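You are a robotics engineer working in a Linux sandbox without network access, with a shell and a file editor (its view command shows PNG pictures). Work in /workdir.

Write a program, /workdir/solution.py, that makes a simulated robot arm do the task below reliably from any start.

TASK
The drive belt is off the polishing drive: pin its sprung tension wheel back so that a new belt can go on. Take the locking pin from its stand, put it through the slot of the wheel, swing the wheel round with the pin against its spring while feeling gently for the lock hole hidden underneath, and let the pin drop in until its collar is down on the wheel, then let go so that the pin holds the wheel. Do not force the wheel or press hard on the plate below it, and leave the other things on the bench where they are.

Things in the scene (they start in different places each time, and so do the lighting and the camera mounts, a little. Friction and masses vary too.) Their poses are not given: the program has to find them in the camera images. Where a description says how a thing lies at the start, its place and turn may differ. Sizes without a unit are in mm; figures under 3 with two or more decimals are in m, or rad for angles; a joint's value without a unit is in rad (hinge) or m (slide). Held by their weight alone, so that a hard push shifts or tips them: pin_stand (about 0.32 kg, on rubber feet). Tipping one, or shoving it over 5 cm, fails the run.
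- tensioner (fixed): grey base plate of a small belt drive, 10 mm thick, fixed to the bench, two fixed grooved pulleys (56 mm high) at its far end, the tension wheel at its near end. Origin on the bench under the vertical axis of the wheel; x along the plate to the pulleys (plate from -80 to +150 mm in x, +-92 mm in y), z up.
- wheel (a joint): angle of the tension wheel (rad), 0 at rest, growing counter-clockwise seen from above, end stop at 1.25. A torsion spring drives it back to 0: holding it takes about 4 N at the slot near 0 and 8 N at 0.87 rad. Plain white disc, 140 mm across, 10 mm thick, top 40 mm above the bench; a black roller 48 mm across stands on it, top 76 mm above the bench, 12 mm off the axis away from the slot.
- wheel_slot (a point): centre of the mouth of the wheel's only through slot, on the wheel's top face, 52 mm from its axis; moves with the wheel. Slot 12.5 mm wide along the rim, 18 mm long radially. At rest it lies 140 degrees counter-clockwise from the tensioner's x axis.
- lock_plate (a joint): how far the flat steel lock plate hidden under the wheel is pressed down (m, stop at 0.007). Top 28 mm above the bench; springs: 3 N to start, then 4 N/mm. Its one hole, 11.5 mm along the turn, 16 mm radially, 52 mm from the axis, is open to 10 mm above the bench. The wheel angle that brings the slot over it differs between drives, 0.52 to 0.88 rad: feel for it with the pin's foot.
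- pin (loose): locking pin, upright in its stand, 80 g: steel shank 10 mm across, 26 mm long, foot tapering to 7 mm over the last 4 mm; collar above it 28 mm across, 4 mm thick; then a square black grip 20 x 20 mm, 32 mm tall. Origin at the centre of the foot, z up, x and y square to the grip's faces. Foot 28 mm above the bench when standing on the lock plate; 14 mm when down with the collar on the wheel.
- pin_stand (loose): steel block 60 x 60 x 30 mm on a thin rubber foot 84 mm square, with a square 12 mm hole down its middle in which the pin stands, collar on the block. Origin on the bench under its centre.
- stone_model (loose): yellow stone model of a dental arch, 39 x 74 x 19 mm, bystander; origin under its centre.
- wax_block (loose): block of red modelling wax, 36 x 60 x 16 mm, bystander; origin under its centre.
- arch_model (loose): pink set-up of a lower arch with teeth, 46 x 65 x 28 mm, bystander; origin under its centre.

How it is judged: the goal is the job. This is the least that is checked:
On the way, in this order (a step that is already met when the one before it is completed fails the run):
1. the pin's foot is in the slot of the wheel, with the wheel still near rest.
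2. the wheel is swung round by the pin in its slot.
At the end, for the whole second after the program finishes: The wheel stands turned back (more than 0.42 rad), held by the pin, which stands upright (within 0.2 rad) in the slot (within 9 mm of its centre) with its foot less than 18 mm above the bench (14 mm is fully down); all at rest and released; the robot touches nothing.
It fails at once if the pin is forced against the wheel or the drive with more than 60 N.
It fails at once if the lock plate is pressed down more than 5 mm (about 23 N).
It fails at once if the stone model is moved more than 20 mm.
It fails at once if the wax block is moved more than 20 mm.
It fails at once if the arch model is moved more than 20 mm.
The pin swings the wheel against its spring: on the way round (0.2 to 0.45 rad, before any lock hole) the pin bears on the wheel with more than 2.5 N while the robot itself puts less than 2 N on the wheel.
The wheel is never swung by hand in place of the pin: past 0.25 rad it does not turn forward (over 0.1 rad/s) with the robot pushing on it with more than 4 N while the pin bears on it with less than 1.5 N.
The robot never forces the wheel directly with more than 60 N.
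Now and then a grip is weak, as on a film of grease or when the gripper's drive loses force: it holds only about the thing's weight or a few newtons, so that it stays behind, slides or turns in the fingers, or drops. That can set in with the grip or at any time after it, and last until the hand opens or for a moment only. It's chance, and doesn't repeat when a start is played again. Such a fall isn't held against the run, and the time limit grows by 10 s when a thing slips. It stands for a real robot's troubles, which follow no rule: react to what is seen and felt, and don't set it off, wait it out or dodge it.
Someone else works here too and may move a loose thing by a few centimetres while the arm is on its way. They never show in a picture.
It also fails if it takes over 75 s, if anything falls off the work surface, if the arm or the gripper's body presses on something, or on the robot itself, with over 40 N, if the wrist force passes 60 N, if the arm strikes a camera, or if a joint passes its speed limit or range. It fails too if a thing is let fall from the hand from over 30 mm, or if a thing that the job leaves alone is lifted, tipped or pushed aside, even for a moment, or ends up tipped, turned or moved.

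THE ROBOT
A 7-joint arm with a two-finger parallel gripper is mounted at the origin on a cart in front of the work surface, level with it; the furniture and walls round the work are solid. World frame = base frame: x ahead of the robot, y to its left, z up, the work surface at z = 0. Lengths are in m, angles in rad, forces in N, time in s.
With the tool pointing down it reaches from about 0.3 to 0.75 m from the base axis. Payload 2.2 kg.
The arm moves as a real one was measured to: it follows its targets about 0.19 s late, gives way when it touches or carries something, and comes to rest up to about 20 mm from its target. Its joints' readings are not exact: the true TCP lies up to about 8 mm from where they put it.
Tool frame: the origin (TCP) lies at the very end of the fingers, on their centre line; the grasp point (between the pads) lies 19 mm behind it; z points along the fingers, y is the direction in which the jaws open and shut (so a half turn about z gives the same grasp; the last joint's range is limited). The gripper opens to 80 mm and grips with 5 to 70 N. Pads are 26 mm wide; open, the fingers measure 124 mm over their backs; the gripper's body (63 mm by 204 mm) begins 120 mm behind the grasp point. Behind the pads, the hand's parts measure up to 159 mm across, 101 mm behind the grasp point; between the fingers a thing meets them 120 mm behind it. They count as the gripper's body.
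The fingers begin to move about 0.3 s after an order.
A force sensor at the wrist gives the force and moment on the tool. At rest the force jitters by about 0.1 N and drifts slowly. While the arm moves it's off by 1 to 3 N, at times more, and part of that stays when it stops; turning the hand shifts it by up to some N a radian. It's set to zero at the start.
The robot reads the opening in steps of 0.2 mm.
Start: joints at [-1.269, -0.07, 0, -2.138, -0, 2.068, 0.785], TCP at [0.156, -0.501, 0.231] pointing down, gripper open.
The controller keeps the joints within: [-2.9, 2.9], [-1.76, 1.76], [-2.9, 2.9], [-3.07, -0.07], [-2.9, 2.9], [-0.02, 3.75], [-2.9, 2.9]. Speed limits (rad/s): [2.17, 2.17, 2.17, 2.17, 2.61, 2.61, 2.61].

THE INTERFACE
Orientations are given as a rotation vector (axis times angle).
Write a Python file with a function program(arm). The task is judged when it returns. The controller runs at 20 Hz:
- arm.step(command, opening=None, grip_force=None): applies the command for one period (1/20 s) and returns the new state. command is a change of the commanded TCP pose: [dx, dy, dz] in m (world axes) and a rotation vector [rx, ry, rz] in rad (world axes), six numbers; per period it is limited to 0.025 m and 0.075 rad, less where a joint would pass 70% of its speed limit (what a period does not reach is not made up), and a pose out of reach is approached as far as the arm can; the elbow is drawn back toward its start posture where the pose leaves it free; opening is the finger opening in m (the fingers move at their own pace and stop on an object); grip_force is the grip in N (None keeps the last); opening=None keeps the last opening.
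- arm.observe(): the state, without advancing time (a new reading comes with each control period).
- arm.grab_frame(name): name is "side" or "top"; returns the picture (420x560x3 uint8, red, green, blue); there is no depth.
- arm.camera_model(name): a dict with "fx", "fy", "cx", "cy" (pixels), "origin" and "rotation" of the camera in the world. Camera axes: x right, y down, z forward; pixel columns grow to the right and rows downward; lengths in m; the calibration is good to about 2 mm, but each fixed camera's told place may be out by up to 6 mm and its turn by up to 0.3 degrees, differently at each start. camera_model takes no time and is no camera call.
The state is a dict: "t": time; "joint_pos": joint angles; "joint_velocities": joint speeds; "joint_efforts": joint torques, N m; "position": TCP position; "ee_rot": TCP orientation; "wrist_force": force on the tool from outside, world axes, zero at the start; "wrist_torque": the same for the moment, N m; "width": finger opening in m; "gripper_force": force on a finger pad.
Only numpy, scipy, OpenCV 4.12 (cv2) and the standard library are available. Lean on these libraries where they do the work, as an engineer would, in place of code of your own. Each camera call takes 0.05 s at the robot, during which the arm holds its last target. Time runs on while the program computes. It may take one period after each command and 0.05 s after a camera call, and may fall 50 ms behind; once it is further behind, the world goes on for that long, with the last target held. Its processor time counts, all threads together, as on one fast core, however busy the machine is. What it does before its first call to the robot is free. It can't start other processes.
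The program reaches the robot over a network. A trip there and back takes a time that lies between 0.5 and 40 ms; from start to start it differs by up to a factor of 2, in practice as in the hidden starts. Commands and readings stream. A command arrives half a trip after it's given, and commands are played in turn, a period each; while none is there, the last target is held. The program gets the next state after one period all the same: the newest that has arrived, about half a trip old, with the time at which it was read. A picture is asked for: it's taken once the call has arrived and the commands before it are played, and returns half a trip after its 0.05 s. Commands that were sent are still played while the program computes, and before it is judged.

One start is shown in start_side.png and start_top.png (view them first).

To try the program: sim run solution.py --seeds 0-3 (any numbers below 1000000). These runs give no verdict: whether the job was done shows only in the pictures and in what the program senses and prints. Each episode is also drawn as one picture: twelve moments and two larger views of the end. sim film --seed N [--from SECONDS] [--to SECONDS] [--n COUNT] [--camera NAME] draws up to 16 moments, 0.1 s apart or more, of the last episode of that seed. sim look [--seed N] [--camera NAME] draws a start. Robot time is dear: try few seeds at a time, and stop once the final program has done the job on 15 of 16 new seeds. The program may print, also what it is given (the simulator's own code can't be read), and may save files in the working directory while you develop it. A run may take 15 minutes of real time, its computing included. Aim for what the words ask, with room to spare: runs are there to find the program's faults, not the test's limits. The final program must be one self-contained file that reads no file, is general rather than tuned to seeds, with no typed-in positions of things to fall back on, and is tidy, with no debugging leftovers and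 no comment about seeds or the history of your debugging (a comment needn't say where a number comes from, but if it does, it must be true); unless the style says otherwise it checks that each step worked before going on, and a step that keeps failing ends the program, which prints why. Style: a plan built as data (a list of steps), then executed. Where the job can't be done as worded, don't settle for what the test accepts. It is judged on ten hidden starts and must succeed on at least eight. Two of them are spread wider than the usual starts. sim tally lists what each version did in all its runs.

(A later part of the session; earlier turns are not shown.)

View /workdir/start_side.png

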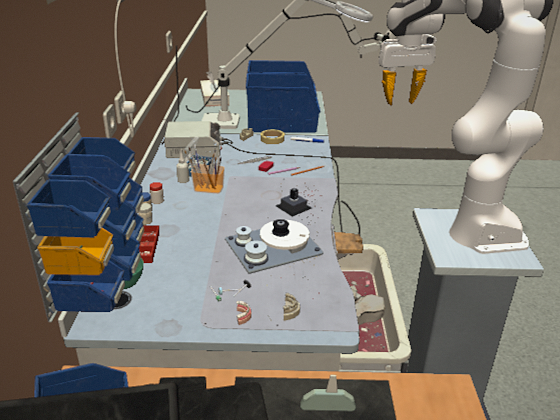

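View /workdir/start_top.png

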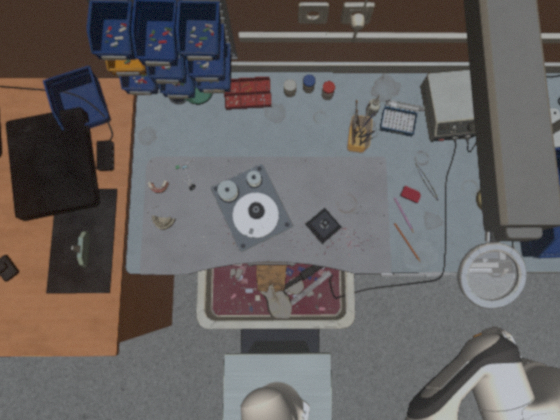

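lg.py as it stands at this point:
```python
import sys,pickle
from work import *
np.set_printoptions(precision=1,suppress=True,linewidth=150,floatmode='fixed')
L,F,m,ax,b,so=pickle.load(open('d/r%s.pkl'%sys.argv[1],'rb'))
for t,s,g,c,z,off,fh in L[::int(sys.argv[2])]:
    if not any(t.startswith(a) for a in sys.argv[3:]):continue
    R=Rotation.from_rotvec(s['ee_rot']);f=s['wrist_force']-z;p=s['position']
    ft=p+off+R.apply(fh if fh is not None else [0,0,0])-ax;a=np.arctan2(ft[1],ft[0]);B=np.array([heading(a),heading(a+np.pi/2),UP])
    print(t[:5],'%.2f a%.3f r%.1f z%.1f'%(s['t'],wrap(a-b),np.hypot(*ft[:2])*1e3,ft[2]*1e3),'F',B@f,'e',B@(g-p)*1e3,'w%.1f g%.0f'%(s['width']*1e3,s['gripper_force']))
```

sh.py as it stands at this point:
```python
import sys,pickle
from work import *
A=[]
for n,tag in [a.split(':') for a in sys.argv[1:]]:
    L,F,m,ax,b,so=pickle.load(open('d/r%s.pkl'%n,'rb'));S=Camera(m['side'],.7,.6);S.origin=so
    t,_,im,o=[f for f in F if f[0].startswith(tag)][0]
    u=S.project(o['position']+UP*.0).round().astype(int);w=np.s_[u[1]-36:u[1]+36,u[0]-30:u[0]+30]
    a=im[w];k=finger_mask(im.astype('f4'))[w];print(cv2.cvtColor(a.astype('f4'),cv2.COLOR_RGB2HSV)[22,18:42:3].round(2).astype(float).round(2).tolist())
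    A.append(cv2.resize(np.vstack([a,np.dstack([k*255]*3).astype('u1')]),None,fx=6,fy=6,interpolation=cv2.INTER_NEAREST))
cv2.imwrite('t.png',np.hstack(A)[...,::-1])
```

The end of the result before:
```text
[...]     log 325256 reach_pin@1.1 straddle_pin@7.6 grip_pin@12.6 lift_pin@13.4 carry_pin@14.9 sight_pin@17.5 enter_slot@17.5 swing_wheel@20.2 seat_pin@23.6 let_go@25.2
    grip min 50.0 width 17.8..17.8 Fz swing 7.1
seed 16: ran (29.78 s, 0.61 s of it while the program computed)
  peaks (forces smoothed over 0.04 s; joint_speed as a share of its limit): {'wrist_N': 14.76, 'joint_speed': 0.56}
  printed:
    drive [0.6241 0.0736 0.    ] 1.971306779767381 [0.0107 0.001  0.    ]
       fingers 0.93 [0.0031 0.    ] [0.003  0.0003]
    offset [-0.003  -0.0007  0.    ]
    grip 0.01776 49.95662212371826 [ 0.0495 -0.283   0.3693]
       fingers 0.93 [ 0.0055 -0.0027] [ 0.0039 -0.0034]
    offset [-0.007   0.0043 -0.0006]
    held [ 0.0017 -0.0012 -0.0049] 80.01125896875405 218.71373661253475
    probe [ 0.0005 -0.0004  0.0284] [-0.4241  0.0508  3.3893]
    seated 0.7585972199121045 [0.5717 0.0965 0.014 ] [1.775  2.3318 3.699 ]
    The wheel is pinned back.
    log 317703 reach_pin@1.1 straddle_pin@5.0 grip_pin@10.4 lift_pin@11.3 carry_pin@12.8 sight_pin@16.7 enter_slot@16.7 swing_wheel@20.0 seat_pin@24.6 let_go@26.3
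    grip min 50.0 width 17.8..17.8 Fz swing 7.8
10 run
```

```bash
cd /workdir; for n in 316987 326634 321241; do echo == $n; python3 lg.py $n 5 grip lift carry enter swing seat | sed 's/ e \[.*\]//'; done; python3 sh.py 316987:sight 326634:sight 321241:sight 326634:check 321241:check 2>&1 | tail -1; sed -i 's/k=finger_mask.*/pass/; s/np.vstack(\[a,np.dstack.*astype(.u1.)\]),None/a,None/' sh.py;  python3 sh.py 316987:sight 326634:sight 321241:sight 326634:check 321241:check
```

View /workdir/t.png

```text
== 316987
grip_ 11.30 a-1.149 r319.6 z35.9 F [-0.0 -0.1 -0.1] w50.0 g0
grip_ 11.55 a-1.148 r320.0 z35.9 F [-0.1 -0.1 -0.1] w40.0 g0
grip_ 11.80 a-1.147 r320.2 z35.9 F [ 0.7  0.2 -0.4] w17.8 g50
lift_ 12.05 a-1.149 r319.7 z3.5 F [-0.6 -0.1 -0.0] w18.2 g23
lift_ 12.30 a-1.144 r320.5 z6.3 F [ 0.1 -0.2 -0.9] w18.2 g23
lift_ 12.55 a-1.149 r319.4 z20.0 F [-0.2  0.0 -0.8] w18.2 g23
lift_ 12.80 a-1.148 r319.4 z34.2 F [ 0.0  0.5 -0.7] w18.2 g23
lift_ 13.05 a-1.148 r319.3 z40.4 F [ 0.2  0.2 -1.2] w18.2 g23
lift_ 13.30 a-1.152 r320.5 z62.4 F [-0.4 -0.2 -0.4] w18.2 g23
carry 13.55 a-1.151 r320.4 z89.9 F [0.7 0.1 0.1] w18.2 g23
carry 13.80 a-1.143 r315.3 z92.3 F [ 1.0 -0.3 -0.7] w18.2 g23
carry 14.05 a-1.138 r290.9 z86.9 F [ 1.8 -0.5 -0.5] w18.2 g23
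carry 14.30 a-1.120 r245.0 z89.5 F [ 1.7  0.8 -1.5] w18.2 g23
carry 14.55 a-1.063 r189.3 z90.5 F [ 2.3 -2.3 -0.5] w18.2 g23
carry 14.80 a-0.949 r132.9 z90.4 F [ 1.1 -0.7 -0.5] w18.2 g23
carry 15.05 a-0.694 r82.8 z91.2 F [ 3.8 -2.3 -0.9] w18.2 g23
carry 15.30 a-0.163 r54.2 z91.6 F [ 1.3 -1.6 -0.3] w18.2 g23
carry 15.55 a0.076 r52.1 z77.5 F [ 2.4 -2.3 -0.9] w18.2 g23
carry 15.80 a-0.031 r55.5 z62.8 F [ 2.7 -2.3 -0.7] w18.2 g23
carry 16.05 a-0.010 r51.7 z63.3 F [ 2.4 -2.0 -0.2] w18.2 g23
enter 16.42 a-0.203 r47.5 z66.5 F [ 3.1 -2.3 -0.4] w18.2 g23
enter 16.67 a-0.067 r47.5 z63.3 F [ 2.0 -2.2 -0.5] w18.2 g23
enter 16.92 a0.024 r52.2 z55.2 F [ 2.3 -1.6 -1.8] w18.2 g23
enter 17.17 a-0.046 r54.6 z53.9 F [ 2.3 -3.0 -0.7] w18.2 g23
enter 17.42 a0.061 r52.0 z53.9 F [ 1.4 -1.7 -0.5] w18.2 g23
enter 17.67 a-0.040 r54.1 z54.1 F [ 2.4 -2.4 -0.6] w18.2 g23
enter 17.92 a0.013 r52.0 z54.1 F [0.4 0.5 0.1] w18.2 g23
enter 18.17 a0.002 r51.1 z51.2 F [ 1.0  0.6 -0.2] w18.2 g23
enter 18.42 a-0.042 r52.2 z46.4 F [-0.3  0.3  0.1] w18.2 g23
enter 18.67 a0.042 r50.4 z42.6 F [-0.2  0.4 -0.2] w18.2 g23
enter 18.92 a-0.043 r52.4 z39.7 F [ 0.5 -0.4  2.3] w18.2 g23
enter 19.17 a0.011 r51.0 z37.4 F [0.6 1.1 0.3] w18.2 g23
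enter 19.42 a0.005 r52.6 z29.7 F [ 0.0 -0.5  0.3] w18.2 g23
enter 19.67 a-0.004 r52.0 z27.9 F [ 0.2 -0.0  1.1] w18.4 g23
enter 19.92 a-0.005 r50.3 z27.4 F [0.0 0.9 2.8] w18.4 g23
swing 20.17 a-0.072 r50.5 z27.4 F [0.0 0.3 4.6] w18.4 g23
swing 20.42 a-0.061 r50.5 z28.2 F [ 0.3 -1.0  1.3] w18.4 g23
swing 20.67 a-0.002 r50.9 z28.2 F [-0.0 -1.7  2.2] w18.4 g23
swing 20.92 a0.021 r52.1 z28.2 F [ 0.8 -3.5  2.5] w18.4 g23
swing 21.17 a0.067 r52.8 z28.1 F [ 1.4 -4.8  2.3] w18.4 g23
swing 21.42 a0.145 r53.0 z27.9 F [ 1.5 -5.7  3.4] w18.4 g23
swing 21.67 a0.214 r53.1 z27.3 F [ 2.7 -6.6  7.0] w17.1 g51
swing 21.92 a0.285 r53.0 z27.0 F [ 3.2 -7.5  8.0] w17.1 g51
swing 22.17 a0.361 r52.9 z26.9 F [ 3.8 -7.7  8.0] w17.1 g51
swing 22.42 a0.416 r52.9 z26.8 F [ 3.3 -8.1  7.4] w17.1 g51
swing 22.67 a0.461 r53.0 z26.8 F [ 2.5 -8.1  7.0] w17.1 g51
swing 22.92 a0.496 r53.2 z26.8 F [ 2.0 -8.7  6.9] w17.1 g51
swing 23.17 a0.528 r53.4 z26.9 F [ 1.4 -8.4  6.6] w17.1 g51
swing 23.42 a0.563 r53.5 z27.0 F [ 0.4 -8.7  5.5] w17.1 g51
swing 23.67 a0.596 r53.6 z27.1 F [-0.0 -9.0  6.0] w17.1 g51
swing 23.92 a0.631 r53.4 z27.0 F [ 0.7 -9.3  7.2] w17.1 g51
swing 24.17 a0.665 r53.3 z27.0 F [ 0.9 -9.2  7.5] w17.1 g51
swing 24.42 a0.700 r53.2 z26.9 F [ 0.7 -9.4  7.5] w17.1 g51
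swing 24.67 a0.749 r53.2 z26.8 F [ 0.8 -8.4  7.2] w17.1 g51
seat_ 24.92 a0.791 r55.6 z21.9 F [ 0.0 -7.7  1.6] w17.1 g51
seat_ 25.17 a0.790 r55.8 z16.4 F [-0.2 -7.6  2.1] w17.1 g51
seat_ 25.42 a0.790 r55.6 z15.4 F [ 1.6 -7.8  9.2] w17.1 g51
seat_ 25.67 a0.790 r55.5 z15.3 F [ 2.0 -7.6 10.7] w17.1 g51
seat_ 25.92 a0.785 r55.4 z15.3 F [ 2.9 -6.1  8.4] w17.1 g51
seat_ 26.17 a0.780 r55.5 z15.6 F [ 1.5 -4.0  3.1] w17.1 g51
seat_ 26.42 a0.777 r55.5 z15.6 F [ 1.9 -3.2  2.4] w17.1 g51
== 326634
grip_ 10.43 a2.212 r370.5 z36.1 F [-0.5  0.3  0.5] w50.0 g0
grip_ 10.68 a2.209 r373.7 z36.1 F [-0.1  0.4  0.7] w40.0 g0
grip_ 10.93 a2.211 r371.5 z36.1 F [0.1 0.0 0.3] w17.8 g50
lift_ 11.18 a2.211 r371.5 z3.6 F [-0.1  0.3  0.5] w18.0 g26
lift_ 11.43 a2.207 r371.7 z5.7 F [ 0.1  0.7 -0.3] w18.0 g26
lift_ 11.68 a2.207 r371.4 z17.6 F [-0.6  0.2 -0.5] w18.0 g26
lift_ 11.93 a2.206 r371.1 z32.5 F [-0.5  0.2  0.1] w18.0 g26
lift_ 12.18 a2.205 r371.3 z38.2 F [-0.0  0.0 -0.8] w18.0 g26
lift_ 12.43 a2.208 r372.3 z56.1 F [-0.4 -0.5 -1.4] w18.0 g26
carry 12.68 a2.210 r372.2 z86.1 F [-0.7  0.1  0.3] w18.0 g26
carry 12.93 a2.209 r368.3 z93.7 F [0.0 0.1 0.0] w18.0 g26
carry 13.18 a2.202 r350.1 z87.6 F [ 1.0  0.1 -1.1] w18.0 g26
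carry 13.43 a2.197 r310.6 z88.8 F [ 0.1  0.9 -0.6] w18.0 g26
carry 13.68 a2.171 r259.3 z90.4 F [ 1.5 -0.8 -0.0] w18.0 g26
carry 13.93 a2.124 r201.6 z90.0 F [-0.6 -0.3  1.3] w18.0 g26
carry 14.18 a2.033 r141.2 z90.5 F [ 0.2  1.8 -0.4] w18.0 g26
carry 14.43 a1.815 r86.4 z91.2 F [-0.2  1.5 -1.5] w18.0 g26
carry 14.68 a1.214 r46.8 z91.9 F [-0.2 -0.3 -0.9] w18.0 g26
carry 14.93 a0.225 r47.3 z91.0 F [-1.0  0.1 -0.1] w18.0 g26
carry 15.18 a-0.024 r58.3 z79.2 F [ 0.4  0.0 -0.6] w18.0 g26
carry 15.43 a0.042 r49.7 z62.5 F [-1.7 -0.1 -1.2] w18.0 g26
carry 15.68 a-0.015 r53.5 z61.5 F [-1.7  0.1 -0.0] w18.0 g26
carry 15.93 a-0.036 r52.3 z65.1 F [-1.5  0.2  0.4] w18.0 g26
carry 16.18 a0.023 r48.1 z64.7 F [-1.9  0.3  0.1] w18.0 g26
carry 16.43 a-0.051 r55.0 z64.3 F [-1.2 -0.1 -0.1] w18.0 g26
carry 16.68 a0.027 r49.1 z63.7 F [-2.6  0.1  0.0] w18.0 g26
carry 16.93 a-0.011 r52.5 z63.4 F [-1.7 -0.0 -0.3] w18.0 g26
carry 17.18 a-0.018 r53.4 z63.1 F [-1.1 -0.6 -0.3] w18.0 g26
enter 17.55 a0.051 r56.7 z64.7 F [-1.8  0.1 -0.2] w18.0 g26
enter 17.80 a0.039 r58.2 z62.9 F [-0.9  0.5  0.4] w18.0 g26
enter 18.05 a0.062 r52.4 z55.4 F [-1.6  0.6  0.1] w18.0 g26
enter 18.30 a0.003 r52.9 z52.4 F [-1.6 -0.4 -0.0] w18.0 g26
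enter 18.55 a-0.008 r52.9 z52.6 F [0.6 0.3 0.4] w18.0 g26
enter 18.80 a0.004 r50.2 z51.8 F [ 0.0 -0.3  0.5] w18.0 g26
enter 19.05 a-0.021 r53.3 z46.1 F [ 0.6 -0.3  0.4] w18.0 g26
enter 19.30 a0.014 r50.3 z41.7 F [0.1 0.1 0.6] w18.0 g26
enter 19.55 a-0.011 r52.3 z38.7 F [0.2 0.4 0.2] w18.0 g26
enter 19.80 a-0.008 r52.5 z34.8 F [-0.1  0.2 -0.0] w18.0 g26
enter 20.05 a0.005 r50.9 z30.7 F [ 0.5 -0.4  0.7] w18.0 g26
enter 20.30 a-0.018 r51.9 z28.6 F [0.3 0.1 2.2] w18.0 g26
swing 20.55 a-0.014 r51.0 z27.6 F [ 0.0 -0.7  3.1] w18.2 g26
swing 20.80 a-0.018 r51.1 z27.6 F [ 0.3 -0.4  1.2] w18.2 g26
swing 21.05 a0.013 r50.8 z27.6 F [ 0.4 -0.6  2.5] w18.2 g26
swing 21.30 a0.047 r51.3 z27.5 F [ 0.6 -2.5  2.0] w18.2 g26
swing 21.55 a0.082 r52.3 z27.3 F [ 1.1 -4.3  1.5] w18.2 g26
swing 21.80 a0.133 r52.7 z27.1 F [ 2.0 -5.1  4.2] w18.2 g26
swing 22.05 a0.197 r53.0 z26.1 F [ 1.9 -6.8  5.2] w18.4 g26
swing 22.30 a0.294 r52.7 z25.6 F [ 1.8 -7.2  6.0] w18.4 g26
swing 22.55 a0.364 r52.9 z25.4 F [ 0.9 -7.2  6.2] w18.4 g26
swing 22.80 a0.414 r51.9 z25.0 F [ 0.9 -7.5  6.9] w18.4 g26
swing 23.05 a0.454 r51.8 z24.9 F [ 0.7 -8.0  7.1] w18.4 g26
swing 23.30 a0.516 r51.6 z24.7 F [-0.1 -7.8  7.3] w18.4 g26
swing 23.55 a0.566 r51.8 z24.4 F [-1.2 -7.8  3.2] w18.4 g25
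seat_ 23.80 a0.625 r55.5 z19.4 F [-0.7 -8.1  2.6] w18.4 g26
seat_ 24.05 a0.619 r56.7 z14.1 F [-0.7 -9.2  3.2] w18.4 g26
seat_ 24.30 a0.599 r55.8 z11.2 F [ 1.6 -6.2  9.0] w18.4 g26
seat_ 24.55 a0.598 r55.7 z11.1 F [ 1.7 -6.3  9.7] w18.4 g26
seat_ 24.80 a0.582 r56.0 z11.2 F [-0.4 -6.2  7.0] w18.4 g26
seat_ 25.05 a0.560 r56.1 z11.5 F [-0.2 -3.5  4.8] w18.4 g26
seat_ 25.30 a0.553 r56.0 z11.7 F [ 0.2 -2.1  4.0] w18.4 g26
== 321241
grip_ 10.28 a2.293 r267.1 z36.4 F [-0.0 -0.0  0.1] w50.0 g0
grip_ 10.53 a2.293 r267.1 z36.3 F [0.1 0.1 0.2] w50.0 g0
grip_ 10.78 a2.294 r266.5 z36.3 F [-0.1 -0.1  0.1] w30.2 g0
grip_ 11.03 a2.294 r266.6 z36.3 F [0.1 0.1 0.8] w17.8 g50
lift_ 11.28 a2.292 r266.5 z3.9 F [ 0.4  0.4 -0.7] w17.8 g50
lift_ 11.53 a2.290 r266.2 z8.2 F [ 0.8  0.5 -1.7] w17.8 g50
lift_ 11.78 a2.288 r266.3 z23.3 F [ 0.7  0.7 -1.1] w17.8 g50
lift_ 12.03 a2.285 r266.0 z36.0 F [ 0.1 -0.3 -0.1] w17.8 g50
lift_ 12.28 a2.285 r265.4 z42.5 F [-0.3  0.4 -1.1] w17.8 g50
lift_ 12.53 a2.290 r266.6 z68.3 F [ 1.0  0.9 -0.6] w17.8 g50
carry 12.78 a2.290 r266.4 z92.6 F [-0.6  0.3  0.6] w17.8 g50
carry 13.03 a2.282 r256.0 z90.7 F [ 0.0 -0.6 -1.1] w17.8 g50
carry 13.28 a2.276 r223.6 z87.0 F [ 1.1 -0.1 -0.4] w17.8 g50
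carry 13.53 a2.241 r170.6 z90.0 F [ 0.5  0.3 -0.3] w17.8 g50
carry 13.78 a2.130 r112.1 z90.5 F [ 0.5  0.7 -1.3] w17.8 g50
carry 14.03 a1.787 r55.3 z90.5 F [-1.6  1.1 -1.9] w17.8 g50
carry 14.28 a0.596 r36.0 z91.3 F [-1.6 -1.4 -1.1] w17.8 g50
carry 14.53 a-0.034 r55.2 z86.0 F [ 0.7  0.3 -0.5] w17.8 g50
carry 14.78 a0.032 r54.9 z66.9 F [-0.5 -0.3 -1.3] w17.8 g50
carry 15.03 a0.029 r52.8 z61.5 F [-0.8  0.8 -0.4] w17.8 g50
carry 15.28 a-0.079 r54.8 z64.3 F [ 0.4 -0.9 -0.3] w17.8 g50
carry 15.53 a0.040 r47.9 z64.8 F [-1.3  0.1 -0.2] w17.8 g50
carry 15.78 a-0.063 r53.5 z64.7 F [ 0.2 -0.9 -0.8] w18.9 g14
carry 16.03 a0.006 r50.1 z64.6 F [-0.0  0.2 -0.5] w19.1 g11
carry 16.28 a-0.004 r50.7 z64.6 F [-0.1 -0.5 -0.8] w19.1 g11
carry 16.53 a-0.041 r53.1 z64.5 F [ 0.5 -0.6 -0.8] w19.1 g11
enter 16.91 a0.094 r53.4 z66.1 F [-1.0  0.6 -0.2] w19.1 g11
enter 17.16 a0.040 r58.6 z61.9 F [ 0.1 -0.7 -0.0] w19.1 g11
enter 17.41 a0.096 r53.2 z53.0 F [-0.6 -0.3 -0.6] w19.1 g11
enter 17.66 a-0.022 r54.4 z52.2 F [-0.5 -0.3 -0.7] w19.1 g11
enter 17.91 a0.004 r51.7 z53.6 F [0.2 0.2 0.1] w19.1 g11
enter 18.16 a0.013 r51.1 z53.8 F [-0.8 -0.5 -0.7] w19.1 g11
enter 18.41 a-0.036 r53.7 z53.7 F [ 0.4  0.1 -0.3] w19.1 g11
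enter 18.66 a0.042 r50.0 z50.7 F [0.4 0.4 0.2] w19.1 g11
enter 18.91 a-0.033 r53.8 z45.7 F [ 0.4 -0.4 -0.6] w19.1 g11
enter 19.16 a0.015 r50.9 z41.9 F [0.5 0.8 0.3] w19.1 g11
enter 19.41 a0.001 r52.0 z38.4 F [0.4 0.1 0.3] w19.1 g11
enter 19.66 a-0.024 r52.8 z34.8 F [ 0.9 -0.1  0.1] w19.1 g11
enter 19.91 a0.011 r50.6 z30.8 F [ 0.1 -0.3  0.5] w19.1 g11
enter 20.16 a-0.029 r52.6 z27.9 F [0.6 0.1 1.6] w19.1 g11
enter 20.41 a-0.013 r50.5 z26.2 F [ 0.9 -0.2  3.5] w19.3 g11
swing 20.66 a-0.081 r52.1 z28.3 F [ 0.4 -0.4  2.4] w19.3 g11
swing 20.91 a-0.060 r51.2 z28.6 F [ 1.1 -1.0  1.5] w19.3 g11
swing 21.16 a-0.039 r51.3 z28.6 F [ 1.6 -2.1  1.6] w19.3 g11
swing 21.41 a-0.002 r52.6 z28.6 F [ 1.8 -4.6  1.8] w19.3 g11
swing 21.66 a0.066 r52.9 z28.6 F [ 2.3 -5.5  2.3] w19.5 g11
swing 21.91 a0.147 r52.6 z28.5 F [ 1.6 -6.3  3.2] w20.0 g11
swing 22.16 a0.217 r52.9 z28.2 F [ 2.0 -6.5  5.4] w17.3 g50
swing 22.41 a0.279 r52.8 z27.8 F [ 2.5 -7.7  7.2] w17.3 g50
swing 22.66 a0.360 r52.5 z27.8 F [ 2.1 -8.1  7.2] w17.3 g50
swing 22.91 a0.411 r52.2 z27.7 F [ 2.7 -8.2  8.0] w17.3 g50
swing 23.16 a0.454 r52.1 z27.6 F [ 2.3 -8.7  7.3] w17.3 g50
swing 23.41 a0.501 r51.9 z27.6 F [ 2.2 -8.6  7.5] w17.3 g50
swing 23.66 a0.537 r51.9 z27.6 F [ 1.8 -9.4  7.3] w17.3 g50
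swing 23.91 a0.587 r51.8 z27.6 F [ 1.4 -9.2  7.4] w17.3 g50
swing 24.16 a0.634 r51.8 z27.4 F [ 1.2 -8.6  6.5] w17.3 g50
swing 24.41 a0.681 r55.8 z24.9 F [-0.3 -8.1  2.0] w17.3 g50
seat_ 24.66 a0.705 r56.8 z18.7 F [-0.5 -9.1  2.1] w17.3 g50
seat_ 24.91 a0.701 r57.8 z15.4 F [ 2.0 -9.8  8.9] w17.3 g50
seat_ 25.16 a0.698 r57.8 z15.3 F [ 1.9 -8.7  8.9] w17.3 g50
seat_ 25.41 a0.691 r57.8 z15.3 F [ 2.3 -6.6  8.4] w17.3 g50
seat_ 25.66 a0.662 r57.9 z15.4 F [ 2.4 -4.3  5.8] w17.3 g50
seat_ 25.91 a0.658 r58.0 z15.5 F [ 1.4 -3.0  3.0] w17.1 g50
TypeError: finger_mask() missing 1 required positional argument: 'backdrop'
```

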